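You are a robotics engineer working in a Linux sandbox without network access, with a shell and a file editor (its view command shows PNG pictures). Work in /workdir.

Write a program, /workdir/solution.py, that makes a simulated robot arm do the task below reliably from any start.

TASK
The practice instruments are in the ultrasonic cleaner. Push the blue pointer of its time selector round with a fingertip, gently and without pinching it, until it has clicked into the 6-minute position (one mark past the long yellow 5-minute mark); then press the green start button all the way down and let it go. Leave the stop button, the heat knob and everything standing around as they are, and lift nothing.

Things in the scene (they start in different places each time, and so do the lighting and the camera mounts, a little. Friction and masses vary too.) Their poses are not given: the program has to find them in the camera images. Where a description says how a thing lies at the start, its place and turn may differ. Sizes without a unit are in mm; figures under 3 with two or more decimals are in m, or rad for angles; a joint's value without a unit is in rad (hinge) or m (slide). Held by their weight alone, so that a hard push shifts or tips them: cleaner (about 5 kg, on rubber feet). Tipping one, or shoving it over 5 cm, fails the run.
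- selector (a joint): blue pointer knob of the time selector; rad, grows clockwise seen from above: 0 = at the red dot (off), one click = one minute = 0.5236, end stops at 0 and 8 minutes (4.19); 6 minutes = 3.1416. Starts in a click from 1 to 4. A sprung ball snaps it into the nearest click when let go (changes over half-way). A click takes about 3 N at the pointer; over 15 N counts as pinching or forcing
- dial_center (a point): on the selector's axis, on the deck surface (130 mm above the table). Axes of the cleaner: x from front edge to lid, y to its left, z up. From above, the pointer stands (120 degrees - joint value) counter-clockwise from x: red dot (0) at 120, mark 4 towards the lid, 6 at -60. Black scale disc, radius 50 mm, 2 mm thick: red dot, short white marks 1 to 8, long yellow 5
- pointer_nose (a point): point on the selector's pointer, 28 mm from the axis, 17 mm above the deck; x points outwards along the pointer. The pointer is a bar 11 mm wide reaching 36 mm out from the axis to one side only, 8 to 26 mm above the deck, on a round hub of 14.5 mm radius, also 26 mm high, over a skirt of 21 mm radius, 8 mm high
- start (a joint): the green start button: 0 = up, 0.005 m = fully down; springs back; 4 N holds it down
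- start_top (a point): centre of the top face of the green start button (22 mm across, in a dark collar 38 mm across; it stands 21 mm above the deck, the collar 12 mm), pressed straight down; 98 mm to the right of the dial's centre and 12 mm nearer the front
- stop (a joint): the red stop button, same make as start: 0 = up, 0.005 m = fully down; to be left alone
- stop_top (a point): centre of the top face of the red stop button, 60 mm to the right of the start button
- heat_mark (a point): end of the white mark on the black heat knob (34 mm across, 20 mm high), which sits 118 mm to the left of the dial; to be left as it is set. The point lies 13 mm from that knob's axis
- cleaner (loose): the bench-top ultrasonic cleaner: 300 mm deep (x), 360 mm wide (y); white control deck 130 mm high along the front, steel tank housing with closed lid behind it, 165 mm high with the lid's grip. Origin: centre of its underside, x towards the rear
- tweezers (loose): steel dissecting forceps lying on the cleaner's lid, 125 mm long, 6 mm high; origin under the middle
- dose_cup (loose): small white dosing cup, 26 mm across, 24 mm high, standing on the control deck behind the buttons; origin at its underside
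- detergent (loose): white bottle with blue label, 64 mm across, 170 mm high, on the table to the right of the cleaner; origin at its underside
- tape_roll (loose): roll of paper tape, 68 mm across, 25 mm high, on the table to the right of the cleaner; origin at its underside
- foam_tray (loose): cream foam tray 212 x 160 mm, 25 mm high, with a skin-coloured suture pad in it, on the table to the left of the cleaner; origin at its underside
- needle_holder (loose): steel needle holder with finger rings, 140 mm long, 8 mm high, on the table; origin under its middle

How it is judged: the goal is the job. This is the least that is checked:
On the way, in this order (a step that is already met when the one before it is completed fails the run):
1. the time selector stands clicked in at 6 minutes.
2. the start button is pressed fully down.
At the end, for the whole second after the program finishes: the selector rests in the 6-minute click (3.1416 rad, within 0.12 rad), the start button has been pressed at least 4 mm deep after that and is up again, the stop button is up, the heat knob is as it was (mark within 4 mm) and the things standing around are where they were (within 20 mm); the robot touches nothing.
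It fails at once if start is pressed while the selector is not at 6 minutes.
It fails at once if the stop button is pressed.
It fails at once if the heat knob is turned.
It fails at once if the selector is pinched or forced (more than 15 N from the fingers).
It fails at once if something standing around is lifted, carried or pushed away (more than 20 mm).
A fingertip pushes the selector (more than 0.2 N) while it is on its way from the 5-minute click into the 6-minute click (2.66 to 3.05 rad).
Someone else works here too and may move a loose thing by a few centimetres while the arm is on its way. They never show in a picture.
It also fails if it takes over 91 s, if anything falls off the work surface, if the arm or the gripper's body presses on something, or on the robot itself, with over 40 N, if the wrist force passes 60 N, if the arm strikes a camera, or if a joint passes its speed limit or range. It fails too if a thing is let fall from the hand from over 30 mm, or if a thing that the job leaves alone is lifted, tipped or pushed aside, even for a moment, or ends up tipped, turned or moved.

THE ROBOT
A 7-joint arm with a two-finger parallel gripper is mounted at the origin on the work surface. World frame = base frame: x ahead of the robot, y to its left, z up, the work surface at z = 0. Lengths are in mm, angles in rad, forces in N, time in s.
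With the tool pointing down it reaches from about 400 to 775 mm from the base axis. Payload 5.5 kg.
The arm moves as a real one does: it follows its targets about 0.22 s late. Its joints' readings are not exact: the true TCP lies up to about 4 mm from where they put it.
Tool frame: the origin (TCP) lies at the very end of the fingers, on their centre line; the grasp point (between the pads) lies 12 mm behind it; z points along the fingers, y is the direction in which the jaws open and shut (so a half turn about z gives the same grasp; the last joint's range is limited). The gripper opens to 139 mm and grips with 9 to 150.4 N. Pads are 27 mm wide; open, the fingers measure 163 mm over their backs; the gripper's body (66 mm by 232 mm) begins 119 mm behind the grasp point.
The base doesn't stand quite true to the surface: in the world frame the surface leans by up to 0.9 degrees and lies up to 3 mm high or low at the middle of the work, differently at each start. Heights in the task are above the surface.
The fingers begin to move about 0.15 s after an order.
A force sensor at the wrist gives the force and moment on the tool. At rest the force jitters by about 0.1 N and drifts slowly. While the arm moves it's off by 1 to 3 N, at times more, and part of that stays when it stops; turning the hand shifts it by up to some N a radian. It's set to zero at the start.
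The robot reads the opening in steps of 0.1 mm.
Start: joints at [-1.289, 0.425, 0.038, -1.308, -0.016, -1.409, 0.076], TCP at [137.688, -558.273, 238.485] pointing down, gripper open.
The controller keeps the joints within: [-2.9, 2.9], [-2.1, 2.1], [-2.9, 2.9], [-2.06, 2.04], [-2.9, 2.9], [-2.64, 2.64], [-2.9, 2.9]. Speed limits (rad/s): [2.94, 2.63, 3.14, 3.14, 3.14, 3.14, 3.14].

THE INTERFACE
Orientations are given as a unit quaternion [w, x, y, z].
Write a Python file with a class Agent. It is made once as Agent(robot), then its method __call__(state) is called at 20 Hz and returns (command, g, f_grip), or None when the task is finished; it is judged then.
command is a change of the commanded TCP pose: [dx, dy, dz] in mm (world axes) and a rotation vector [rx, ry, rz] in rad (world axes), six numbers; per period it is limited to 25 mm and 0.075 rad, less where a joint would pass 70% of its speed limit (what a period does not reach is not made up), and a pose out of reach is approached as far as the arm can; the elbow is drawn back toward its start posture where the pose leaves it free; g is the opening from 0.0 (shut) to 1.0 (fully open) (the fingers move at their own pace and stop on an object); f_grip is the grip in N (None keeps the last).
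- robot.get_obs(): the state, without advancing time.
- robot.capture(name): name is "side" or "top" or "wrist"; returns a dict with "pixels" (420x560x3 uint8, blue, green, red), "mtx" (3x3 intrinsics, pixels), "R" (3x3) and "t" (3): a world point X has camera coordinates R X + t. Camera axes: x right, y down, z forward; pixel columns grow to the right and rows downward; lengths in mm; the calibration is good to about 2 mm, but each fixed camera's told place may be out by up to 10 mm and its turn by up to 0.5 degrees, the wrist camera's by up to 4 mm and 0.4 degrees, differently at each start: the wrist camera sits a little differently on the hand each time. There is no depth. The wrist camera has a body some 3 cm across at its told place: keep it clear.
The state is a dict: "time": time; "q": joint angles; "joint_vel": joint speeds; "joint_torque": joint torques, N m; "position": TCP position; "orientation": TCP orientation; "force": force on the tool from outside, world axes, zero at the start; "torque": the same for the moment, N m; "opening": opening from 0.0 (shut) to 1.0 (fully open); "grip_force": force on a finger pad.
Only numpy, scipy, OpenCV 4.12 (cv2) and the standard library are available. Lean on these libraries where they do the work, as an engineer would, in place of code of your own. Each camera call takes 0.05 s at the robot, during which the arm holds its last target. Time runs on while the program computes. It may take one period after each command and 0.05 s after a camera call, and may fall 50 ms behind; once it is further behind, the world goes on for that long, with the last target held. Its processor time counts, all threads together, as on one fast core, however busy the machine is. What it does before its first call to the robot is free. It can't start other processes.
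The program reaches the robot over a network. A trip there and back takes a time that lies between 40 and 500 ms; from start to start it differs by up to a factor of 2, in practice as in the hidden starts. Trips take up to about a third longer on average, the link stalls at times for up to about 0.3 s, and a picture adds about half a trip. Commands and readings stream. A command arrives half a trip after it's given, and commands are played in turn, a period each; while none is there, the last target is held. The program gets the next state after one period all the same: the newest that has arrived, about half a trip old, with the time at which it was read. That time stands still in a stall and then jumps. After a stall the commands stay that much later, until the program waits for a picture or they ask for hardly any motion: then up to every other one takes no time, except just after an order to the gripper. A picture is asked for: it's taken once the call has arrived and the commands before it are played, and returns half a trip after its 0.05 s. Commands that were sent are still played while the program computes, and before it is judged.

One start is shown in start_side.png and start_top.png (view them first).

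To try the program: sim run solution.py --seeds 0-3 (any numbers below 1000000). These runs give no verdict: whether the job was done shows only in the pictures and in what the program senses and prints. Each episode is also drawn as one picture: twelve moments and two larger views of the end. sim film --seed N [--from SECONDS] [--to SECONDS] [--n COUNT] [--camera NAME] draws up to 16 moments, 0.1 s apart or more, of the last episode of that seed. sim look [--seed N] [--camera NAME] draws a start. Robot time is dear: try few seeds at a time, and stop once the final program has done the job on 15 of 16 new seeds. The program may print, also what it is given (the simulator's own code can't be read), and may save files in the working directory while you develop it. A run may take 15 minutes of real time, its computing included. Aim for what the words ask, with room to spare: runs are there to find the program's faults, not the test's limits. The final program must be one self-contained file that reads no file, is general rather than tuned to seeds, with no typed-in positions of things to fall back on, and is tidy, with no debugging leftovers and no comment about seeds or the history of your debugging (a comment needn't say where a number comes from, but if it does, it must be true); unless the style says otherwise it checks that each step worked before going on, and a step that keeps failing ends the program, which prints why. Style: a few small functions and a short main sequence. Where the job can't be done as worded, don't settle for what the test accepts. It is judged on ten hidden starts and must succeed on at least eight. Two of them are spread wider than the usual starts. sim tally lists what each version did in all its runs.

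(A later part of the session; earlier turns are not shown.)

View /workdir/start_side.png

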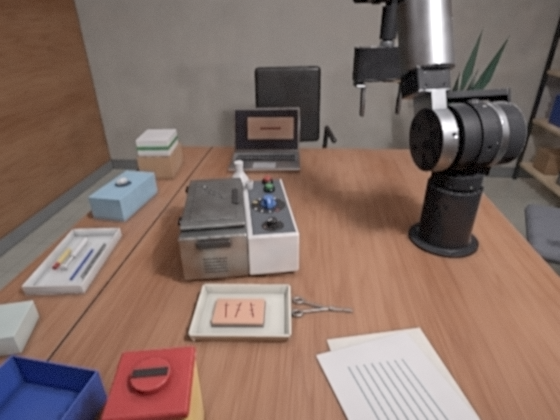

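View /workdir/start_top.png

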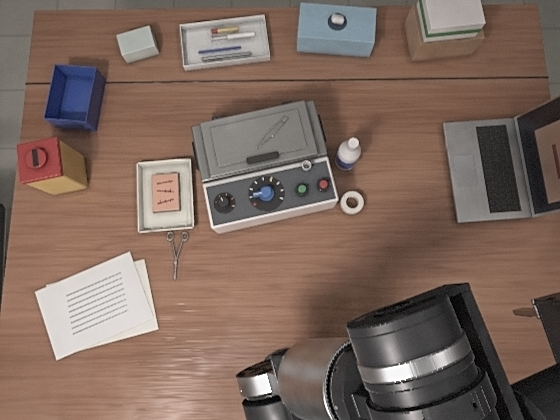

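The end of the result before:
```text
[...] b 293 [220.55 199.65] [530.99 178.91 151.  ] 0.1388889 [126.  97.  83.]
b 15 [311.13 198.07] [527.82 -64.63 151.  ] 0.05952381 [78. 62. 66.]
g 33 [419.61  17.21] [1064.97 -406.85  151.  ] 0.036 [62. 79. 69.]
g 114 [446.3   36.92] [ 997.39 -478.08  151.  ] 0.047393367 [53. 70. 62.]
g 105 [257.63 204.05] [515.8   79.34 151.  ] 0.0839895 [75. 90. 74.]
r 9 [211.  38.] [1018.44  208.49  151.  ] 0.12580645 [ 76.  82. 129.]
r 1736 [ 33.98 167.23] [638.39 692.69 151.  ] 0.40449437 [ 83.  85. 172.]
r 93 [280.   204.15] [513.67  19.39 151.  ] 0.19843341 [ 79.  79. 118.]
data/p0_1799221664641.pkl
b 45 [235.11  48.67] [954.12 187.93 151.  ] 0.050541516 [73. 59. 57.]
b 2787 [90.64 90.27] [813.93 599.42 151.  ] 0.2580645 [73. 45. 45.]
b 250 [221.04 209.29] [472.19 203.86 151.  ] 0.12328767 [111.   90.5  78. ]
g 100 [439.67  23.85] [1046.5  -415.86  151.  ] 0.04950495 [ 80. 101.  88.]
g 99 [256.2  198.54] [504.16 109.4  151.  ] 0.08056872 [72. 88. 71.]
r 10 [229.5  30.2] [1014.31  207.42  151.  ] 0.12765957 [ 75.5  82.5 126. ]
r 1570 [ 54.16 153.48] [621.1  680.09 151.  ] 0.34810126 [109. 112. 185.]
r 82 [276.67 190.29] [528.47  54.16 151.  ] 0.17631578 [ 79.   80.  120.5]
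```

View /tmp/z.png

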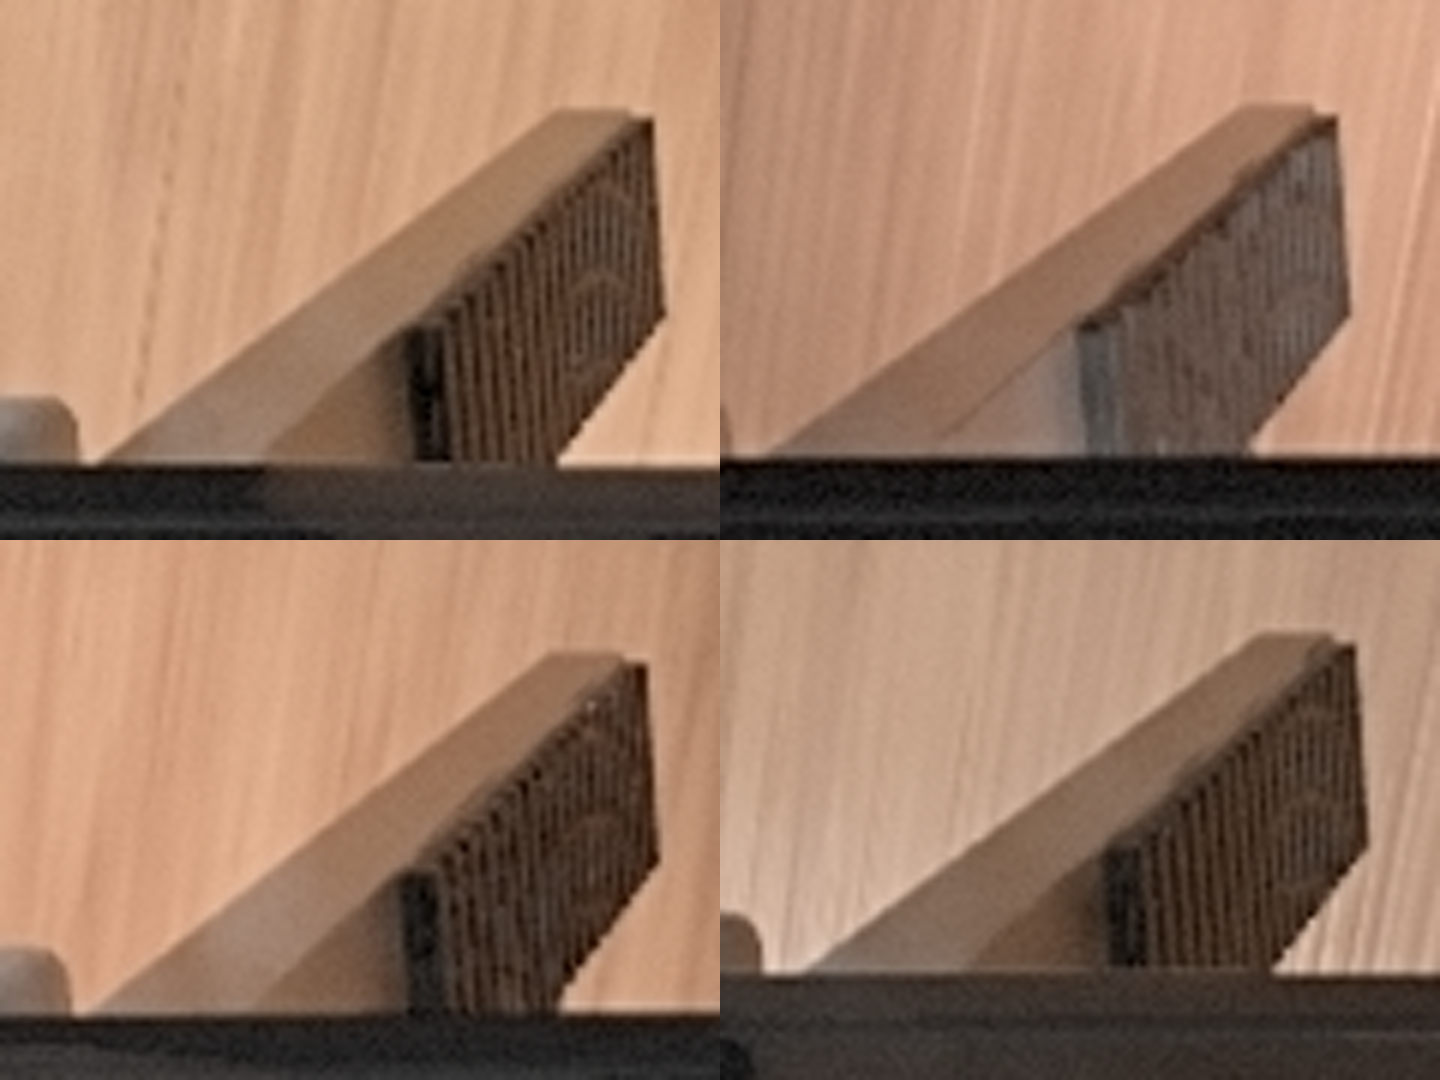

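```bash
cd /workdir; cat > dev/probe1.py <<'E'
import numpy as np, pickle, time, cv2, itertools
from scipy.spatial.transform import Rotation as Rot
def bp(c,uv,z):
    o=-c['R'].T@c['t']; d=c['R'].T@np.linalg.solve(c['mtx'],[*uv,1]); return o+d*(z-o[2])/d[2]
def coarse(c):
    b,g,r=cv2.split(cv2.GaussianBlur(c['pixels'],(0,0),0.7).astype(np.float32)); s=b+g+r+30
    out=[]
    for m in ((b-np.maximum(r,g))/s>.04,(g-np.maximum(r,b))/s>.025,(r-g-2*np.maximum(g-b,0))/s>.09):
        k,l,st,ce=cv2.connectedComponentsWithStats(m.astype(np.uint8))
        out.append([bp(c,ce[i],151)[:2] for i in range(1,k) if 20<st[i,4]<600])
    B,G,R=min(itertools.product(*out),key=lambda t:abs(np.linalg.norm(t[0]-t[1])-99)+abs(np.linalg.norm(t[2]-t[1])-60)+abs(np.linalg.norm(t[0]-t[2])-158))
    y=(G-R)/np.linalg.norm(G-R); x=np.array([y[1],-y[0]])
    return G+98*y+12*x, np.arctan2(x[1],x[0])
def down(yaw): return Rot.from_euler('z',yaw)*Rot.from_euler('x',np.pi)
class Agent:
    def __init__(s, robot):
        s.r=robot; s.plan=s.main(); s.g=1.
    def __call__(s, st):
        s.st=st; c=next(s.plan,None)
        return None if c is None else (c,s.g,20)
    def move(s,p,yaw,v=300,w=1.0):
        p0,y0=s.p.copy(),s.yaw; p=np.array(p,float)
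        n=int(np.ceil(max(np.linalg.norm(p-p0)/v,abs(yaw-y0)/w,.2)*1.5*20))
        for i in range(1,n+1):
            u=i/n;u=u*u*(3-2*u); q=p0+(p-p0)*u; y=y0+(yaw-y0)*u
            c=np.r_[q-s.p,0,0,y-s.yaw]; s.p,s.yaw=q,y
            yield c
    def wait(s,t):
        for i in range(int(t*20)): yield np.zeros(6)
    def main(s):
        np.set_printoptions(precision=2,suppress=True)
        s.p=s.st['position'].copy(); R=Rot.from_quat(s.st['orientation'],scalar_first=True).as_matrix(); s.yaw=np.arctan2(R[1,0],R[0,0])
        top=s.r.capture('top'); c,yaw=coarse(top); print(c,yaw)
        D=[]
        x=np.array([np.cos(yaw),np.sin(yaw)]); y=np.array([-x[1],x[0]])
        s.g=0
        yield from s.move([420,-380,300],-.7)
        for dx,dy,z,a in [(-60,-40,260,0),(-50,-40,200,0),(0,-50,200,1.57),(0,0,200,-1.57),(-30,0,175,0),(-12,-98,175,0)]:
            yield from s.move([*(c+x*dx+y*dy),z],yaw+a)
            yield from s.wait(1.0)
            im=s.r.capture('wrist'); yield np.zeros(6)
            print(s.st['time'],s.st['position']-s.p,s.st['q'],s.st['force'],s.st['opening'])
            D.append((im,s.st))
        pickle.dump((top,c,yaw,D,s.r.capture('side')),open('/workdir/data/p1_%d.pkl'%(c[0]),'wb'))
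E
sim run dev/probe1.py --seeds 2-3; python3 -c "
import pickle,glob,cv2,numpy as np
for i,f in enumerate(sorted(glob.glob('data/p1*'))):
    t,c,y,D,s=pickle.load(open(f,'rb')); I=[d[0]['pixels'] for d in D]
    cv2.imwrite('/tmp/z%d.png'%i,np.vstack([np.hstack(I[:3]),np.hstack(I[3:])]))
"
```

View /tmp/z0.png

View /tmp/z1.png

```text
seed 2: ran (24.82 s)
  peaks (forces smoothed over 0.04 s; joint_speed as a share of its limit): {'wrist_N': 2.52, 'joint_speed': 0.31}
  printed:
    [544.8   95.96] 0.03778897972286378
    5.6833 [ 0.09 -0.24  0.52] [ 0.02  0.2   0.2  -1.56 -0.04 -1.39  0.19] [-0.12  0.35  0.15] 0.003518385003604903
    7.3917 [ 0.08 -0.34  0.56] [ 0.11  0.27  0.09 -1.63 -0.03 -1.24  0.17] [-0.37  0.66  0.1 ] 0.003518385003604903
    11.175 [-0.05 -0.37  0.57] [ 0.05  0.37  0.14 -1.49 -0.05 -1.29 -1.41] [-0.86  0.21 -0.11] 0.003518385003604903
    17.3833 [-0.04 -0.33  0.58] [ 0.36  0.45 -0.18 -1.39  0.08 -1.3   1.71] [-0.13 -0.12 -0.31] 0.003518385003604903
    21.2917 [ 0.28 -0.3   0.58] [ 0.22  0.35  0.05 -1.59 -0.02 -1.2   0.23] [-0.05  0.67 -0.18] 0.003518385003604903
    23.175 [-0.02 -0.71  0.62] [ 0.07  0.39 -0.01 -1.54  0.   -1.22  0.02] [-0.21  0.53  0.11] 0.003518385003604903
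seed 3: ran (25.44 s)
  peaks (forces smoothed over 0.04 s; joint_speed as a share of its limit): {'wrist_N': 2.46, 'joint_speed': 0.31}
  printed:
    [475.66 203.92] 0.41469724214736453
    6.0083 [ 0.   -0.28  0.52] [ 0.21  0.13  0.22 -1.64 -0.03 -1.37  0.02] [-0.5  -0.15 -0.6 ] 0.003518385003604903
    7.7833 [ 0.08 -0.36  0.58] [ 0.32  0.21  0.09 -1.71 -0.02 -1.22  0.  ] [-0.71 -0.55 -0.46] 0.003518385003604903
    11.65 [-0.06 -0.41  0.59] [ 0.3   0.31  0.1  -1.57 -0.03 -1.26 -1.58] [-0.69 -0.86 -0.47] 0.003518385003604903
    17.975 [-0.01 -0.42  0.7 ] [ 0.62  0.39 -0.21 -1.5   0.08 -1.27  1.56] [ 0.18  0.33 -0.09] 0.003518385003604903
    21.7917 [ 0.16 -0.29  0.59] [ 0.48  0.29  0.   -1.68 -0.   -1.17  0.07] [-0.57 -0.29 -0.16] 0.003518385003604903
    23.7167 [ 0.01 -0.6   0.63] [ 0.31  0.36 -0.04 -1.59  0.01 -1.2  -0.14] [-0.44  0.02 -0.58] 0.003518385003604903
seed 2 drawn, picture: /workdir/pics/film_6_2.png
seed 3 drawn, picture: /workdir/pics/film_6_3.png
2 run
```

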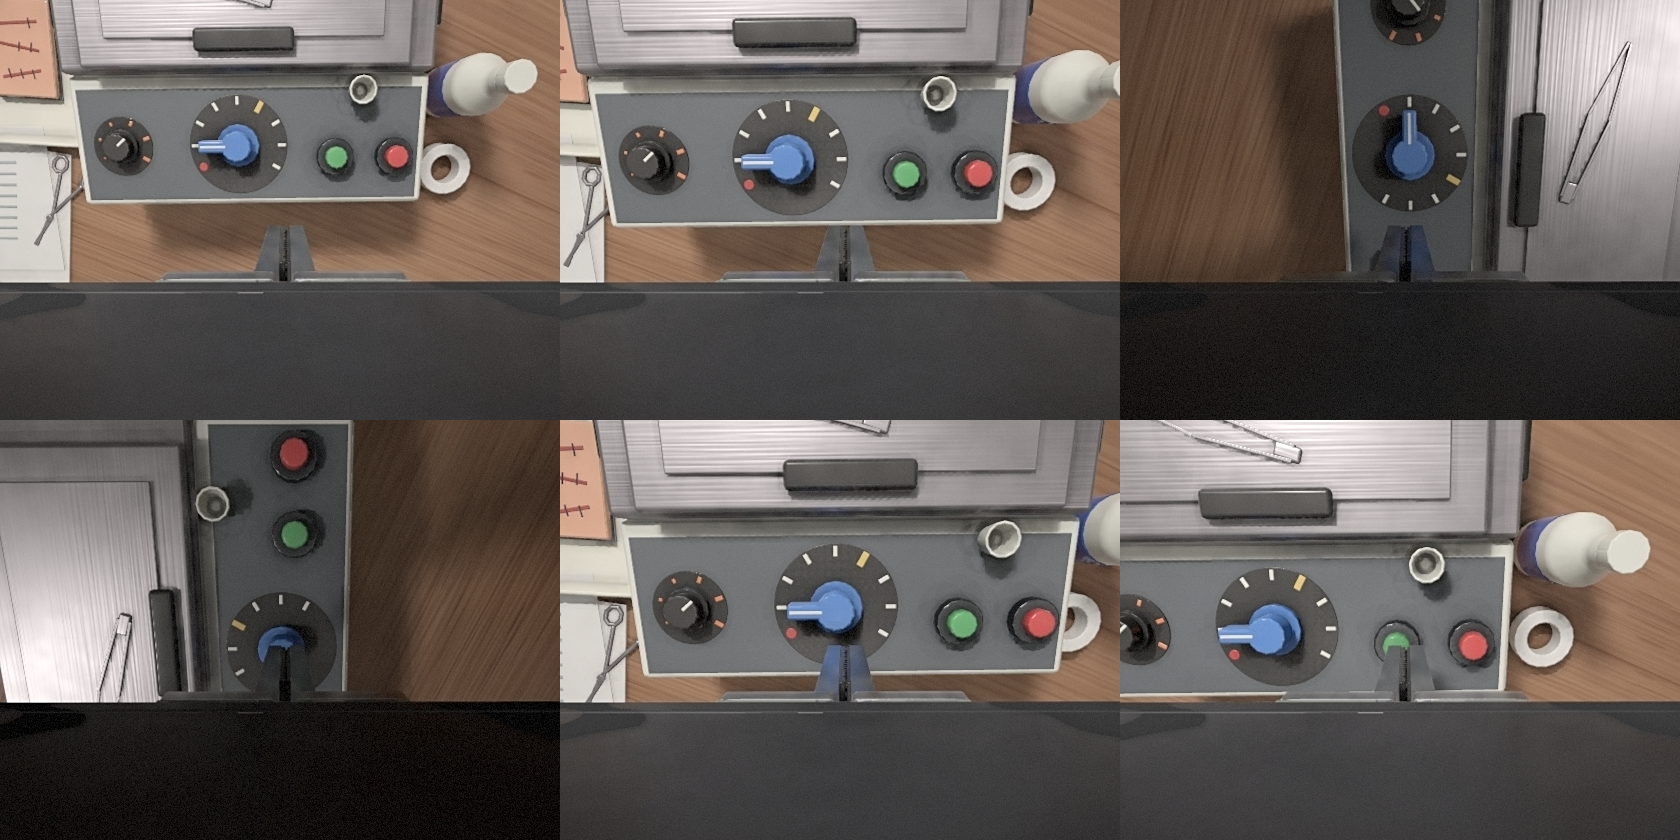

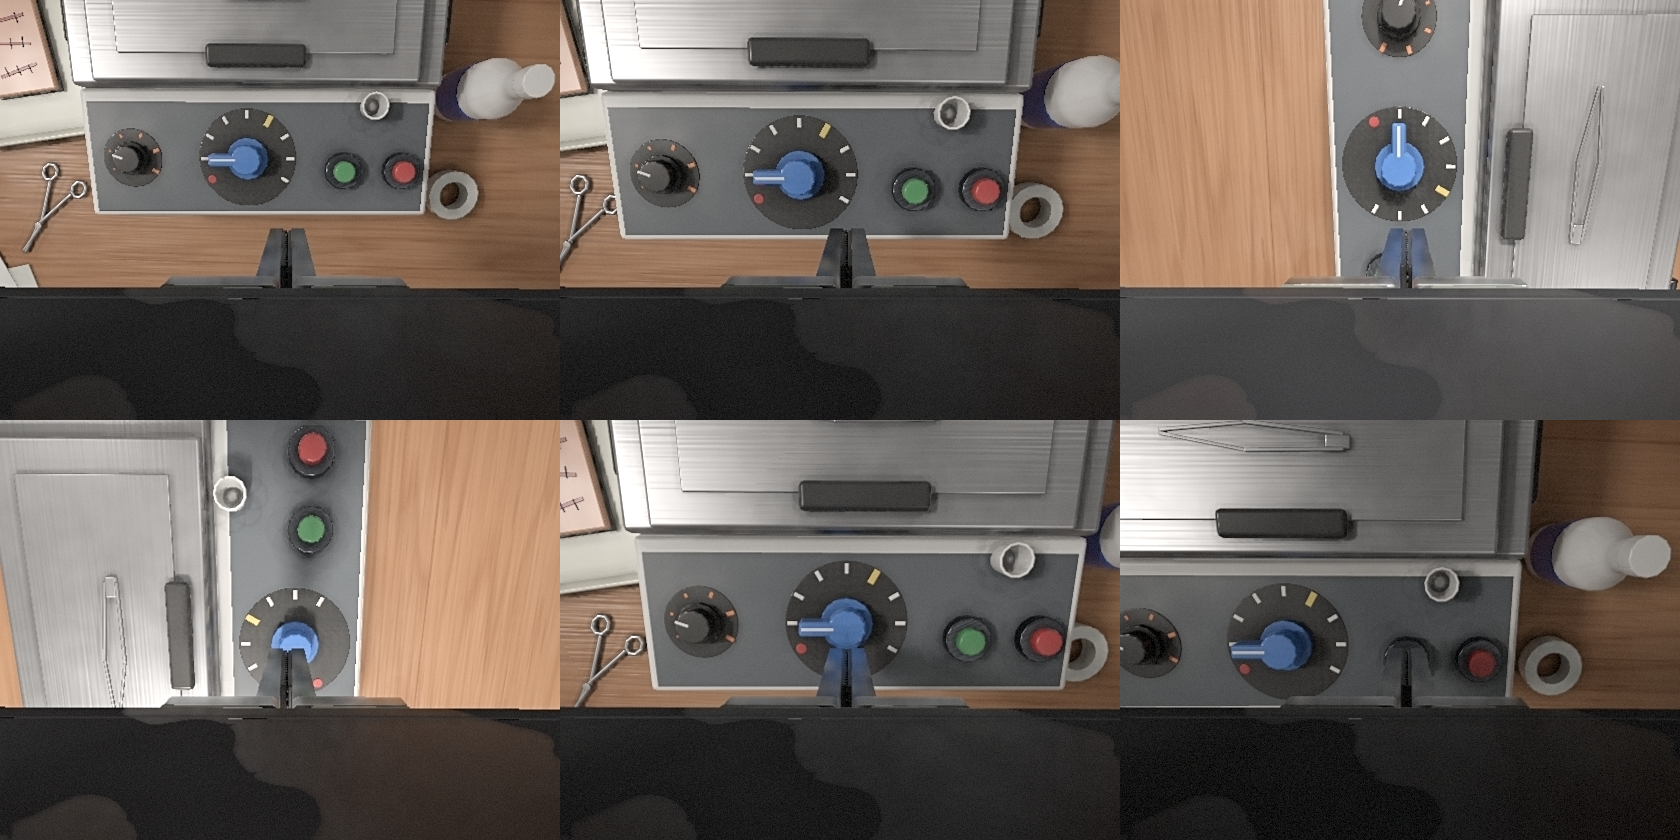

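```bash
cd /workdir; cat > dev/t1.py <<'E'
import pickle,glob,cv2,numpy as np
from scipy.optimize import least_squares
from scipy.spatial.transform import Rotation as Rot
np.set_printoptions(precision=2,suppress=True,linewidth=150)
def proj(c,P):
    q=(np.atleast_2d(P)@c['R'].T+c['t'])@c['mtx'].T; return q[:,:2]/q[:,2:]
def bp(c,uv,z):
    o=-c['R'].T@c['t']; d=c['R'].T@np.linalg.solve(c['mtx'],[*uv,1]); return o+d*(z-o[2])/d[2]
def W(p,L): return Rot.from_euler('z',p[3]).apply(L)+p[:3]
ang=np.radians(120-30*np.arange(9))
ims=[]
for f in sorted(glob.glob('data/p1*')):
    t,c0,y0,D,s=pickle.load(open(f,'rb')); print(f,c0,y0)
    obs=[]
    for c,st in D:
        im=c['pixels']; R=im[...,2]
        th=cv2.morphologyEx(R,cv2.MORPH_TOPHAT,np.ones((11,11),np.uint8))
        k,l,S,ce=cv2.connectedComponentsWithStats((th>50).astype(np.uint8))
        ce=np.array([ce[i] for i in range(1,k) if 15<S[i,4]<130])
        b,g,r=cv2.split(cv2.GaussianBlur(im,(0,0),0.7).astype(np.float32)); s=b+g+r+30
        obs.append(ce)
    p=np.r_[c0,130,y0]
    for (c,st),ce in zip(D,obs):
        q=np.r_[p,43]
        L=lambda r:np.c_[r*np.cos(ang),r*np.sin(ang),2+0*ang]
        best=max(((dx,dy) for dx in range(-16,17,2) for dy in range(-16,17,2)),key=lambda d:np.exp(-np.linalg.norm(proj(c,W(p+[*d,0,0],L(43)))[:,None]-ce,axis=2).min(1)**2/9).sum())
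        q[:2]+=best
        d=np.linalg.norm(proj(c,W(q,L(43)))[:,None]-ce,axis=2); ok=d.min(1)<5; uv=ce[d.argmin(1)]
        r=least_squares(lambda v:(proj(c,W(np.r_[v[:2],130,v[2]],L(v[3])))-uv)[ok].ravel(),q[[0,1,3,4]],loss='soft_l1',f_scale=.5)
        pp=np.r_[r.x[:2],130,r.x[2]]
        loc=Rot.from_euler('z',-pp[3]).apply([bp(c,u,132)-pp[:3] for u in uv[ok]])
        print(r.x,np.where(ok)[0],np.hypot(loc[:,0],loc[:,1]))
        src=proj(c,W(pp,[[90,90,2],[90,-180,2],[-70,-180,2],[-70,90,2]])).astype(np.float32)
        H=cv2.getPerspectiveTransform(src,np.float32([[0,0],[810,0],[810,480],[0,480]]))
        o=cv2.warpPerspective(c['pixels'],H,(810,480),flags=cv2.INTER_CUBIC)
        for rr in (50,57,70): cv2.circle(o,(270,270),rr*3,(0,255,255),1)
        ims.append(o)
cv2.imwrite('/tmp/z.png',np.vstack([np.hstack([ims[1],ims[2]]),np.hstack([ims[7],ims[9]])]))
E
python3 dev/t1.py
```

View /tmp/z.png

View /workdir/pics/film_6_3.png

```text
data/p1_475.pkl [475.66 203.92] 0.41469724214736453
[473.47 212.77   0.43  44.4 ] [0 1 2 3 4 5 6 7 8] [43.32 44.86 44.38 44.62 44.5  43.69 44.48 44.53 44.59]
[473.62 212.38   0.43  44.5 ] [0 1 2 3 4 5 6 7 8] [43.48 45.78 44.62 44.54 44.54 43.95 44.65 44.59 44.58]
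[476.51 209.94   0.43  44.39] [0 1 2 3 4 5 6 7 8] [43.66 44.68 44.63 44.46 44.4  43.63 44.57 44.44 44.52]
[475.22 214.96   0.43  44.7 ] [3 4 5 6 7 8] [44.9  44.82 44.02 44.83 44.68 44.78]
[473.98 211.58   0.43  44.45] [0 1 2 3 4 5 6 7 8] [43.59 44.77 44.59 44.55 44.56 43.9  44.49 44.61 44.5 ]
[472.75 212.21   0.43  44.64] [0 2 3 4 5 6 7 8] [43.5  44.95 44.84 44.69 43.8  44.66 44.88 44.75]
data/p1_544.pkl [544.8   95.96] 0.03778897972286378
[533.29  95.56   0.03  44.29] [0 2 3 4 5 6 7 8] [43.65 44.5  44.45 44.53 43.54 44.35 44.34 44.57]
[533.12  95.54   0.04  44.56] [0 1 2 3 4 5 6 7 8] [43.67 45.33 45.09 44.57 44.31 44.   44.93 44.52 44.66]
[539.4   91.24   0.03  44.35] [0 1 2 3 4 5 6 7 8] [43.84 44.45 44.44 44.59 44.47 43.54 44.36 44.61 44.43]
[536.79 101.47   0.04  44.39] [0 3 4 5 6 7 8] [43.88 44.66 44.51 43.8  44.51 44.64 44.48]
[533.16  94.91   0.04  44.38] [0 1 2 3 4 5 6 7 8] [43.79 44.61 44.43 44.44 44.54 43.8  44.63 44.55 44.31]
[532.79  95.86   0.04  44.61] [0 1 2 3 4 5 6 7 8] [43.92 46.26 44.7  44.49 44.66 43.87 44.71 44.76 44.76]
```

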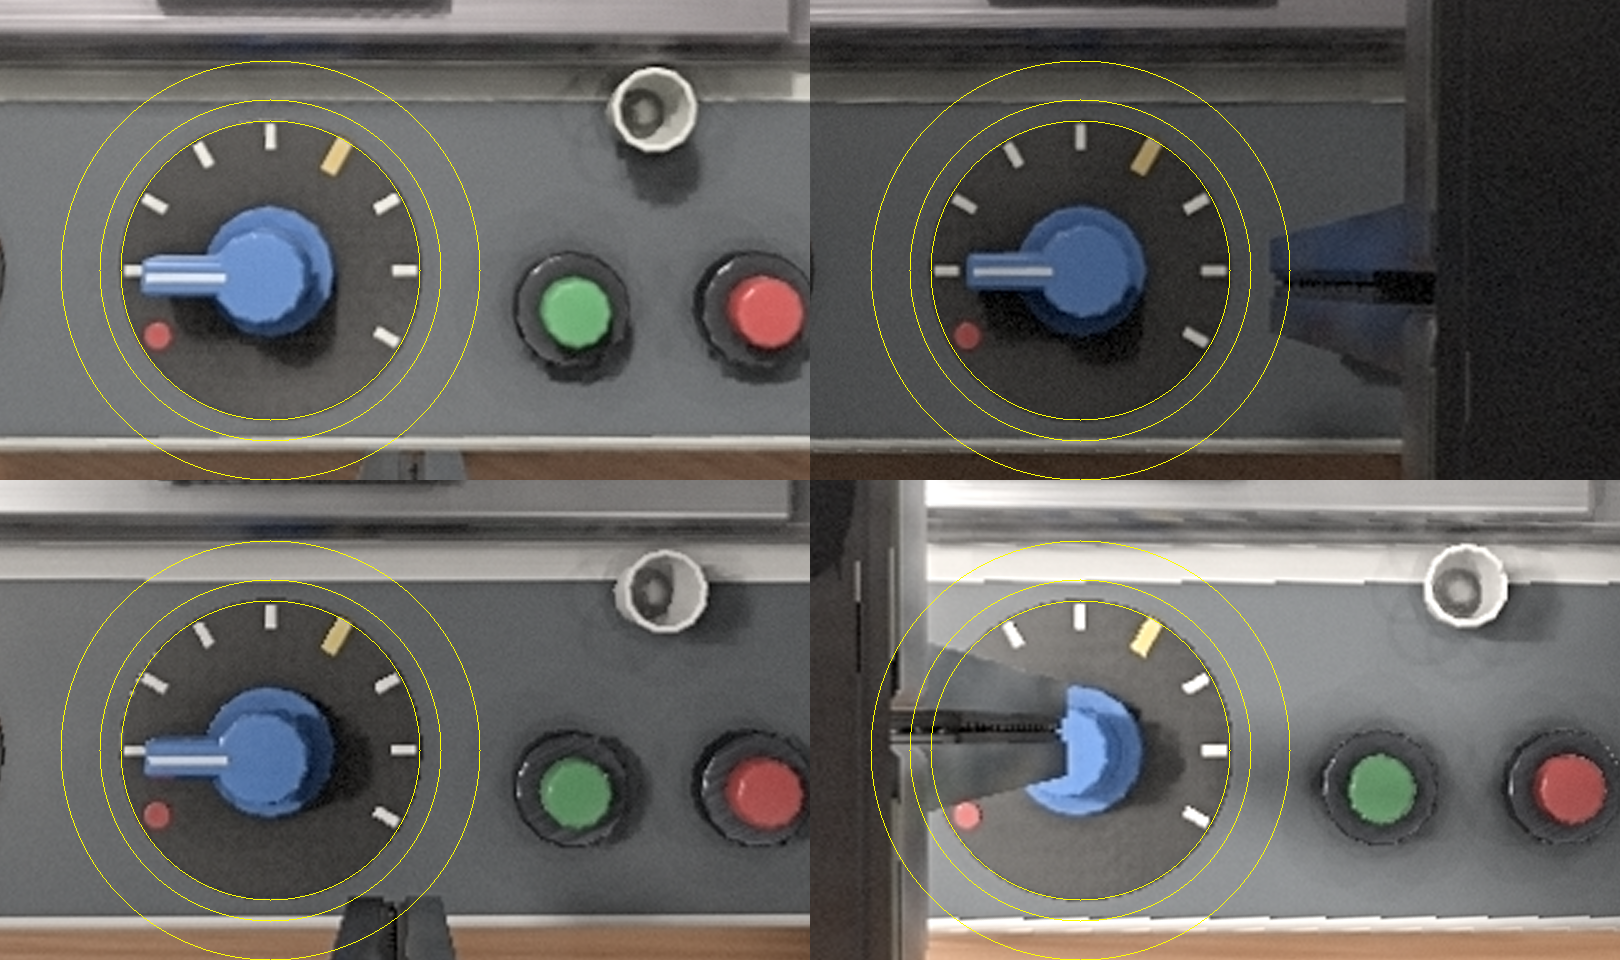

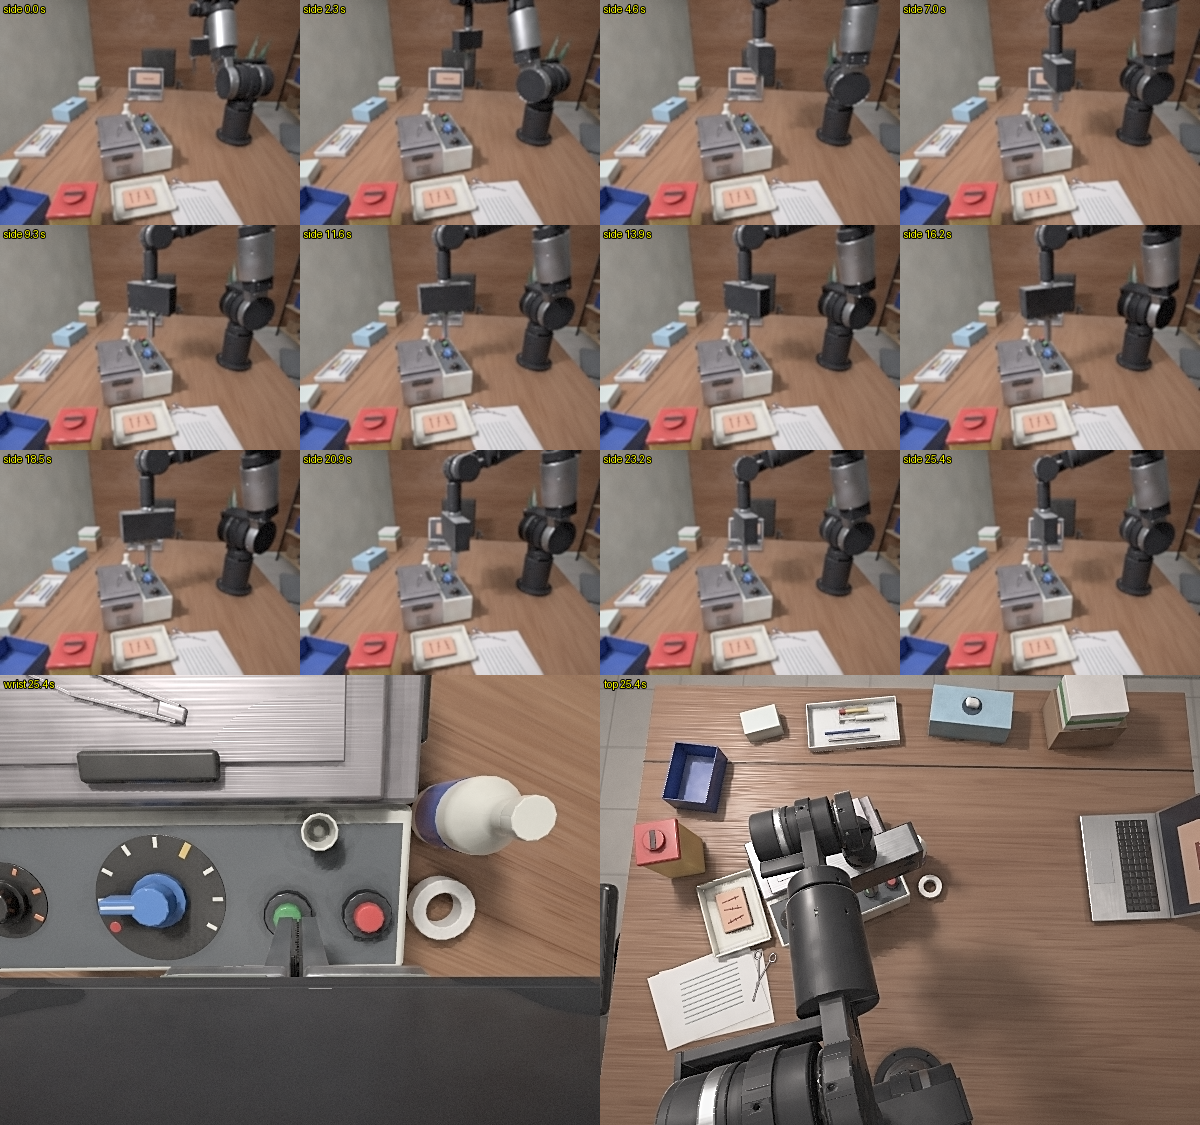

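```bash
cd /workdir; cat > solution.py <<'E'
"""Push the ultrasonic cleaner's time selector to 6 minutes, then press start.

The top camera finds the control panel roughly and the wrist camera measures it. The
fingers stay shut: the back of one pushes the pointer round, their tip presses the button.

Lengths are in mm. A panel pose is [x, y, z, yaw]: the dial's centre on the deck and the
heading of the cleaner's x axis. "Panel" coordinates are relative to that pose.
"""
import itertools

import cv2
import numpy as np
from scipy.optimize import least_squares
from scipy.spatial.transform import Rotation

# The panel.
DECK_HEIGHT = 130.0
TARGET_MINUTES = 6
ZERO_ANGLE, CLICK = np.radians(120), np.radians(30)
START_TOP = np.array([-12.0, -98.0, 21.0])
BUTTON_TRAVEL = 5.0
POINTER_HEIGHT, POINTER_WIDTH = 17.0, 11.0
# Middles of the blue knob and of the visible parts of the green and red buttons.
CONTROLS = np.array([[0, 0, 16.5], [-12, -98, 16.5], [-12, -158, 16.5]])
# Middles of the red dot and of marks 1 to 8; the dot and the long mark lie further in.
MARK_RADII = np.array([43.7, 44.5, 44.5, 44.5, 44.5, 43.7, 44.5, 44.5, 44.5])
MARK_ANGLES = ZERO_ANGLE - CLICK * np.arange(9)
MARKS = np.c_[MARK_RADII * np.cos(MARK_ANGLES), MARK_RADII * np.sin(MARK_ANGLES), np.full(9, 2.0)]

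# The hand.
FINGER_THICKNESS = 12.0
HAND_OUTLINE = np.array([(0, 420), (0, 274), (246, 274), (262, 218), (312, 218), (328, 274),
                         (560, 274), (560, 420)])  # the shut hand in the wrist picture, pixels

# The motions.
PERIOD = 0.05
LOOK_FROM = np.array([-45.0, -45.0, 105.0])  # TCP in the panel frame
HOVER_HEIGHT = 50.0                          # clear of the knobs, the cup and the lid
PUSH_RADIUS, PUSH_HEIGHT = 35.0, 14.0        # fingers clear of the hub, the skirt and the tank
PUSH_LIMIT, TOUCH_FORCE, PRESS_FORCE = 9.0, 1.5, 7.0
TRIES = 3


class StepFailed(Exception):
    """A step did not work; the message says why."""


# ---------------------------------------------------------------- geometry

def turn(angle):
    return Rotation.from_euler("z", angle)


def to_world(panel, points):
    return turn(panel[3]).apply(points) + panel[:3]


def to_panel(panel, points):
    return turn(-panel[3]).apply(points - panel[:3])


def back_project(view, pixels, height):
    """World points where the rays through these pixels reach the given height."""
    centre = -view["R"].T @ view["t"]
    rays = np.c_[pixels, np.ones(len(pixels))] @ np.linalg.inv(view["mtx"]).T @ view["R"]
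    return centre + rays * ((height - centre[2]) / rays[:, 2])[:, None]


def remount(view, shift):
    """The wrist view with the camera shifted by (x, y) on the hand."""
    return {**view, "t": view["t"] - view["R"] @ turn(view["yaw"]).apply([*shift, 0])}


def pushing_pose(panel, minutes, side):
    """TCP position and yaw that lay a finger's back against the pointer standing at
    `minutes`, on its counter-clockwise (side = 1) or clockwise (side = -1) flank."""
    angle = ZERO_ANGLE - CLICK * minutes
    beside = [PUSH_RADIUS, side * (POINTER_WIDTH / 2 + FINGER_THICKNESS), PUSH_HEIGHT]
    return to_world(panel, turn(angle).apply(beside)), panel[3] + angle


# ---------------------------------------------------------------- vision

def colour_masks(view):
    """Blue, green and red pixels, by colour ratios that hardly depend on the light."""
    b, g, r = cv2.split(cv2.GaussianBlur(view["pixels"], (0, 0), 0.7).astype(np.float32))
    total = b + g + r + 30
    return [(b - np.maximum(r, g)) / total > 0.05,
            (g - np.maximum(r, b)) / total > 0.03,
            (r - g - 2 * np.maximum(g - b, 0)) / total > 0.09]


def blobs(view, mask, height, min_area, max_area):
    """Pixel centres of the mask's patches whose area, in mm² at that height, is in range."""
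    _, _, stats, centres = cv2.connectedComponentsWithStats(mask.astype(np.uint8))
    mm_per_pixel = ((-view["R"].T @ view["t"])[2] - height) / view["mtx"][0, 0]
    areas = stats[1:, cv2.CC_STAT_AREA] * mm_per_pixel ** 2
    return centres[1:][(areas > min_area) & (areas < max_area)]


def find_controls(view):
    """Rough panel pose from the blue, green and red patches that lie as the controls do,
    and the pixels of those three."""
    height = DECK_HEIGHT + CONTROLS[0, 2]
    model = CONTROLS - CONTROLS.mean(0)
    best_error, best = 6.0, None
    for pixels in itertools.product(*(blobs(view, m, height, 150, 3500) for m in colour_masks(view))):
        seen = back_project(view, np.array(pixels), height)
        left = seen[0] - seen[2]
        yaw = np.arctan2(-left[0], left[1]) - np.arctan2(CONTROLS[2, 0], -CONTROLS[2, 1])
        error = np.linalg.norm(turn(yaw).apply(model) + seen.mean(0) - seen, axis=1).mean()
        if error < best_error:
            origin = seen.mean(0) - turn(yaw).apply(CONTROLS.mean(0))
            best_error, best = error, (np.r_[origin, yaw], np.array(pixels))
    if best is None:
        raise StepFailed("the selector and the two buttons are not in the picture")
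    return best


def find_marks(view, panel, needed, max_shift):
    """Scale marks seen within `max_shift` of where the pose puts them: (panel points, pixels)."""
    contrast = cv2.morphologyEx(view["pixels"][..., 2], cv2.MORPH_TOPHAT, np.ones((11, 11), np.uint8))
    height = panel[2] + MARKS[0, 2]
    pixels = blobs(view, contrast > 40, height, 12, 120)
    offsets = to_panel(panel, back_project(view, pixels, height)) - MARKS[:, None]
    marks, spots = np.nonzero(np.linalg.norm(offsets, axis=2) < max_shift)
    offsets = offsets[marks, spots]
    agreeing = np.linalg.norm(offsets - offsets[:, None], axis=2) < 2.5
    best = max(agreeing, key=np.sum, default=[])
    if np.sum(best) < needed:
        raise StepFailed("the dial's marks are not where they were expected")
    return MARKS[marks[best]], pixels[spots[best]]


def fit_panel(sightings, guess):
    """Panel pose that best explains the sightings (view, panel points, pixels), and the
    camera's shift on the hand, which shows only if the hand turned between them."""
    def residuals(p):
        misses = [back_project(remount(view, p[4:]), pixels, p[2] + points[:, 2]) - to_world(p, points)
                  for view, points, pixels in sightings]
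        return np.r_[np.vstack(misses).ravel(), 0.02 * p[4:]]

    fit = least_squares(residuals, np.r_[guess, 0, 0], loss="soft_l1", f_scale=0.5)
    if abs(fit.x[2] - DECK_HEIGHT) > 15 or np.linalg.norm(fit.x[4:]) > 9:
        raise StepFailed("the pictures do not agree on where the panel is")
    return fit.x[:4], fit.x[4:]


def read_minutes(view, panel):
    """The selector's setting, from the blue pixels that stick out beyond its skirt."""
    blue = cv2.morphologyEx(colour_masks(view)[0].astype(np.uint8), cv2.MORPH_CLOSE, np.ones((5, 5), np.uint8))
    points = to_panel(panel, back_project(view, np.argwhere(blue)[:, ::-1], panel[2] + POINTER_HEIGHT))
    nose = points[abs(np.hypot(points[:, 0], points[:, 1]) - 30.5) < 3.5]
    if len(nose) < 20:
        raise StepFailed("the pointer is not in the picture")
    x, y, _ = nose.mean(0)
    return (ZERO_ANGLE - np.arctan2(y, x)) / CLICK


# ---------------------------------------------------------------- motion

class Arm:
    """Motions with the tool pointing down, as generators of one command per period."""

    def __init__(self):
        self.state = None

    def pose(self):
        """Measured TCP position and yaw."""
        x_axis = Rotation.from_quat(self.state["orientation"], scalar_first=True).apply([1, 0, 0])
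        return np.array(self.state["position"]), np.arctan2(x_axis[1], x_axis[0])

    def settle(self, goal=None):
        """Wait until the arm reports that it rests at the goal, or long enough for it to have."""
        for tick in range(round(3 / PERIOD)):
            yield np.zeros(6)
            near = goal is not None and np.linalg.norm(self.state["position"] - goal) < 1.5
            if (near or tick * PERIOD > 1.5) and np.abs(self.state["joint_vel"]).max() < 0.01:
                return

    def follow(self, path, duration, force_limit=20.0):
        """Run from rest to rest along path(0..1) -> (position, yaw); stop on too much force."""
        position, free_force = self.state["position"], self.state["force"]
        rotation = Rotation.from_quat(self.state["orientation"], scalar_first=True)
        for u in np.linspace(0, 1, int(duration / PERIOD) + 2)[1:]:
            if np.linalg.norm(self.state["force"] - free_force) > force_limit:
                yield from self.settle()
                raise StepFailed("the fingers met too much resistance")
            target, yaw = path(u * u * (3 - 2 * u))
            heading = turn(yaw) * Rotation.from_euler("x", np.pi)
            yield np.r_[target - position, (heading * rotation.inv()).as_rotvec()]
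            position, rotation = target, heading
        yield from self.settle(position)

    def move(self, goal, yaw, speed=200.0, force_limit=20.0):
        """Straight move at a mean speed in mm/s."""
        start, start_yaw = self.pose()
        duration = max(np.linalg.norm(goal - start) / speed, abs(yaw - start_yaw) / 0.8, 0.4)
        yield from self.follow(lambda u: (start + u * (goal - start), start_yaw + u * (yaw - start_yaw)),
                               duration, force_limit)

    def rise_to(self, height):
        position, yaw = self.pose()
        if position[2] < height - 2:
            yield from self.move(np.r_[position[:2], height], yaw, 60, np.inf)

    def creep_down(self, speed, free_force, force, floor):
        """Sink until the fingers bear `force`; returns the height reported at that moment."""
        height = self.state["position"][2]
        while self.state["force"][2] - free_force < force:
            if height < floor:
                yield from self.settle()
                raise StepFailed("the start button was not felt where it should be")
            height -= speed * PERIOD
            yield np.array([0, 0, -speed * PERIOD, 0, 0, 0])
        reached = self.state["position"][2]
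        yield from self.settle()
        return reached


# ---------------------------------------------------------------- the job

class Agent:
    def __init__(self, robot):
        self.robot = robot
        self.arm = Arm()
        self.panel = None
        self.camera_shift = None
        self.commands = self.main()

    def __call__(self, state):
        self.arm.state = state
        command = next(self.commands, None)
        return None if command is None else (command, 0.0, 20.0)

    def main(self):
        try:
            for step in (self.approach, self.set_timer, self.press_start):
                yield from self.keep_trying(step)
            print("Done: the selector is at 6 minutes and start has been pressed.")
        except StepFailed as failure:
            print(f"Giving up: {failure}")

    def keep_trying(self, step):
        for _ in range(TRIES):
            try:
                return (yield from step())
            except StepFailed as failure:
                print(f"{step.__name__}: {failure}")
                yield from self.arm.rise_to(DECK_HEIGHT + LOOK_FROM[2])
        raise StepFailed(f"{step.__name__} failed {TRIES} times")

    def look(self):
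        """A wrist picture with the hand blanked out (the fingers mirror the knob's blue)."""
        view = dict(self.robot.capture("wrist"), yaw=self.arm.pose()[1])
        view["pixels"] = cv2.fillPoly(view["pixels"].copy(), [HAND_OUTLINE], (0, 0, 0))
        return view if self.camera_shift is None else remount(view, self.camera_shift)

    def survey(self):
        """Measure the panel afresh from above; returns the selector's setting in minutes."""
        yield from self.arm.move(to_world(self.panel, LOOK_FROM), self.panel[3])
        view = self.look()
        self.panel, pixels = find_controls(view)
        marks, mark_pixels = find_marks(view, self.panel, needed=5, max_shift=10)
        sightings = [(view, np.r_[marks, CONTROLS[1:]], np.r_[mark_pixels, pixels[1:]])]
        self.panel, _ = fit_panel(sightings, self.panel)
        minutes = read_minutes(view, self.panel)
        if self.camera_shift is None:
            yield from self.arm.move(to_world(self.panel, LOOK_FROM * [0, 1, 1]), self.panel[3] + np.pi / 2)
            view = self.look()
            sightings.append((view, *find_marks(view, self.panel, needed=5, max_shift=13)))
            self.panel, self.camera_shift = fit_panel(sightings, self.panel)
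        return minutes

    def hover(self, point, yaw):
        """Stop above a point, and check that the cleaner has not been moved meanwhile."""
        goal = np.r_[point[:2], self.panel[2] + HOVER_HEIGHT]
        yield from self.arm.move(goal, yaw, 100)
        position, reached_yaw = self.arm.pose()
        if np.linalg.norm(position - goal) > 3 or abs(reached_yaw - yaw) > 0.05:
            raise StepFailed("the arm did not get where it was sent")
        find_marks(self.look(), self.panel, needed=3, max_shift=3)

    def approach(self):
        """Find the panel in the top picture and swing round the base, high up, to look at it."""
        yield np.zeros(6)
        self.panel, _ = find_controls(self.robot.capture("top"))
        start, start_yaw = self.arm.pose()
        goal, yaw = to_world(self.panel, LOOK_FROM), self.panel[3]
        radii = np.hypot(*start[:2]), np.hypot(*goal[:2])
        bearings = np.arctan2(start[1], start[0]), np.arctan2(goal[1], goal[0])

        def path(u):
            radius, bearing, z, heading = (np.interp(u, (0, 1), ends) for ends in
                                           (radii, bearings, (start[2], goal[2]), (start_yaw, yaw)))
            return turn(bearing).apply([radius, 0, z + 70 * np.sin(np.pi * u)]), heading

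        yield from self.arm.follow(path, 1 + max(abs(bearings[1] - bearings[0]), abs(yaw - start_yaw)) / 0.55)

    def set_timer(self):
        minutes = yield from self.survey()
        if abs(minutes - TARGET_MINUTES) > 0.2:
            yield from self.push_pointer(minutes)
            minutes = yield from self.survey()
        if abs(minutes - TARGET_MINUTES) > 0.2:
            raise StepFailed(f"the selector stands at {minutes:.1f} minutes")

    def push_pointer(self, minutes):
        """Go down behind the pointer, walk it round to just short of the click, and leave."""
        side = np.sign(TARGET_MINUTES - minutes)
        first, last = minutes - 0.7 * side, TARGET_MINUTES - 0.15 * side
        entry = pushing_pose(self.panel, first, side)
        yield from self.hover(*entry)
        yield from self.arm.move(*entry, 18, PUSH_LIMIT)
        yield from self.arm.follow(lambda u: pushing_pose(self.panel, first + u * (last - first), side),
                                   1 + 1.8 * abs(last - first), PUSH_LIMIT)
        yield from self.arm.move(*pushing_pose(self.panel, last - 0.4 * side, side), 20)
        yield from self.arm.rise_to(self.panel[2] + HOVER_HEIGHT)

    def press_start(self):
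        """Feel for the button, press until it bottoms out, and let it go."""
        if abs((yield from self.survey()) - TARGET_MINUTES) > 0.2:
            raise StepFailed("the selector is no longer at 6 minutes")
        top, yaw = to_world(self.panel, START_TOP), self.panel[3]
        yield from self.hover(top, yaw)
        yield from self.arm.move(top + [0, 0, 8], yaw, 25, PUSH_LIMIT)
        free_force = self.arm.state["force"][2]
        touched = yield from self.arm.creep_down(3.0, free_force, TOUCH_FORCE, top[2] - 10)
        pressed = yield from self.arm.creep_down(1.2, free_force, PRESS_FORCE, touched - BUTTON_TRAVEL - 5)
        yield from self.arm.rise_to(self.panel[2] + LOOK_FROM[2])
        if touched - pressed < BUTTON_TRAVEL - 2:
            raise StepFailed(f"the start button gave only {touched - pressed:.1f} mm")
E
cat > dev/tail.py <<'E'


# ---- development logging
import pickle, time as _t
_Agent=Agent
class _R:
    def __init__(s,r,log): s.r=r; s.log=log
    def capture(s,n):
        c=s.r.capture(n); s.log['img'].append((n,len(s.log['st']),c)); return c
_fp=fit_panel
def fit_panel(s,g):
    r=_fp(s,g); print('fit',[len(x[1]) for x in s],r[0].round(2),r[1].round(2)); return r
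_rm=read_minutes
def read_minutes(v,p):
    r=_rm(v,p); print('minutes %.3f'%r); return r
_fm=find_marks
def find_marks(v,p,needed,max_shift):
    r=_fm(v,p,needed,max_shift)
    if needed==3: print('hover',len(r[0]),(to_panel(p,back_project(v,r[1],p[2]+2))-r[0]).mean(0).round(2))
    return r
_cd=Arm.creep_down
def _cd2(s,speed,ff,*a):
    r=yield from _cd(s,speed,ff,*a); print('creep t=%.1f z=%.2f then z=%.2f f=%.1f'%(s.state['time'],r,s.state['position'][2],s.state['force'][2]-ff)); return r
Arm.creep_down=_cd2
class Agent(_Agent):
    def __init__(s,r):
        np.set_printoptions(suppress=True)
        s.log=dict(img=[],st=[],cmd=[],panel=[]); super().__init__(_R(r,s.log))
    def __call__(s,st):
        s.log['st'].append(st); o=super().__call__(st)
        s.log['cmd'].append(np.zeros(6) if o is None else o[0]); s.log['panel'].append(s.panel)
        if o is None:
            k='%d_%d'%tuple(find_controls(s.log['img'][0][2])[0][:2])
            print('log',k,'top',find_controls(s.log['img'][0][2])[0].round(2),'qmax',np.abs([x['q'] for x in s.log['st']]).max(0).round(2)); pickle.dump(s.log,open('/workdir/data/r_%s.pkl'%k,'wb'))
        return o
E
cat > dev/off.py <<'E'
import sys,pickle,glob,time; sys.path.insert(0,'.')
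from solution import *
np.set_printoptions(precision=2,suppress=True)
for f in sorted(glob.glob('data/p0*')): print(find_controls(pickle.load(open(f,'rb'))['top'])[0])
for f in sorted(glob.glob('data/p1*')):
    t,c0,y0,D,s=pickle.load(open(f,'rb')); V=[]
    for c,st in D:
        a=Arm(); a.state=st; v=dict(c,yaw=a.pose()[1]); v['pixels']=cv2.fillPoly(v["pixels"].copy(), [HAND_OUTLINE], (0, 0, 0)); V.append(v)
    for i in (0,1,4):
        t0=time.process_time()
        p,px=find_controls(V[i]); m,mp=find_marks(V[i],p,5,10); S=[(V[i],np.r_[m,CONTROLS[1:]],np.r_[mp,px[1:]])]
        p1,e=fit_panel(S,p); print(p,len(m),p1,e,read_minutes(V[i],p1),time.process_time()-t0)
        for j in (2,3): print('   ',fit_panel(S+[(V[j],*find_marks(V[j],p1,4,13))],p1))
E
python3 dev/off.py
```

```text
[545.38  96.75 130.     0.04]
[605.38   2.77 130.     0.15]
[531.29 177.31 130.    -0.03]
[473.27 202.94 130.     0.44]
[473.5  212.44 130.     0.43] 8 [473.56 212.39 132.35   0.43] [-0. -0.] 0.9698798126654022 0.07598340399999981
    (array([476.21, 212.71, 131.12,   0.43]), array([ 2.52, -0.91]))
    (array([475.52, 212.48, 132.14,   0.43]), array([ 1.82, -0.73]))
[474.18 212.02 130.     0.42] 8 [473.96 211.89 132.57   0.43] [0. 0.] 0.950989095689837 0.06630259999999999
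    (array([476.09, 212.23, 131.64,   0.43]), array([ 2.1 , -0.64]))
    (array([475.95, 212.39, 132.4 ,   0.43]), array([ 2.02, -0.36]))
[474.78 212.31 130.     0.42] 9 [474.24 211.55 131.7    0.43] [0. 0.] 0.947535514767525 0.07127226500000017
    (array([476.03, 211.87, 131.3 ,   0.43]), array([ 1.81, -0.42]))
    (array([476.34, 212.44, 131.69,   0.43]), array([ 2.28, -0.03]))
[533.76  95.73 130.     0.03] 8 [533.3   95.32 131.53   0.04] [0. 0.] 0.9776698546639482 0.05947156799999975
    (array([538.36,  96.39, 130.63,   0.04]), array([5.09, 0.81]))
    (array([537.89,  96.56, 131.47,   0.04]), array([4.63, 1.07]))
[534.23  95.31 130.     0.03] 9 [533.41  95.13 132.25   0.04] [0. 0.] 0.998789962140461 0.06328680199999992
    (array([538.25,  96.27, 131.49,   0.04]), array([4.91, 0.9 ]))
    (array([537.95,  96.48, 132.15,   0.04]), array([4.59, 1.17]))
[536.92  95.77 130.     0.01] 9 [533.2   94.82 130.82   0.04] [ 0. -0.] 0.9584225750988262 0.06854894000000034
    (array([538.03,  96.16, 130.52,   0.04]), array([4.89, 1.15]))
    (array([538.13,  96.32, 130.84,   0.04]), array([4.98, 1.3 ]))
```

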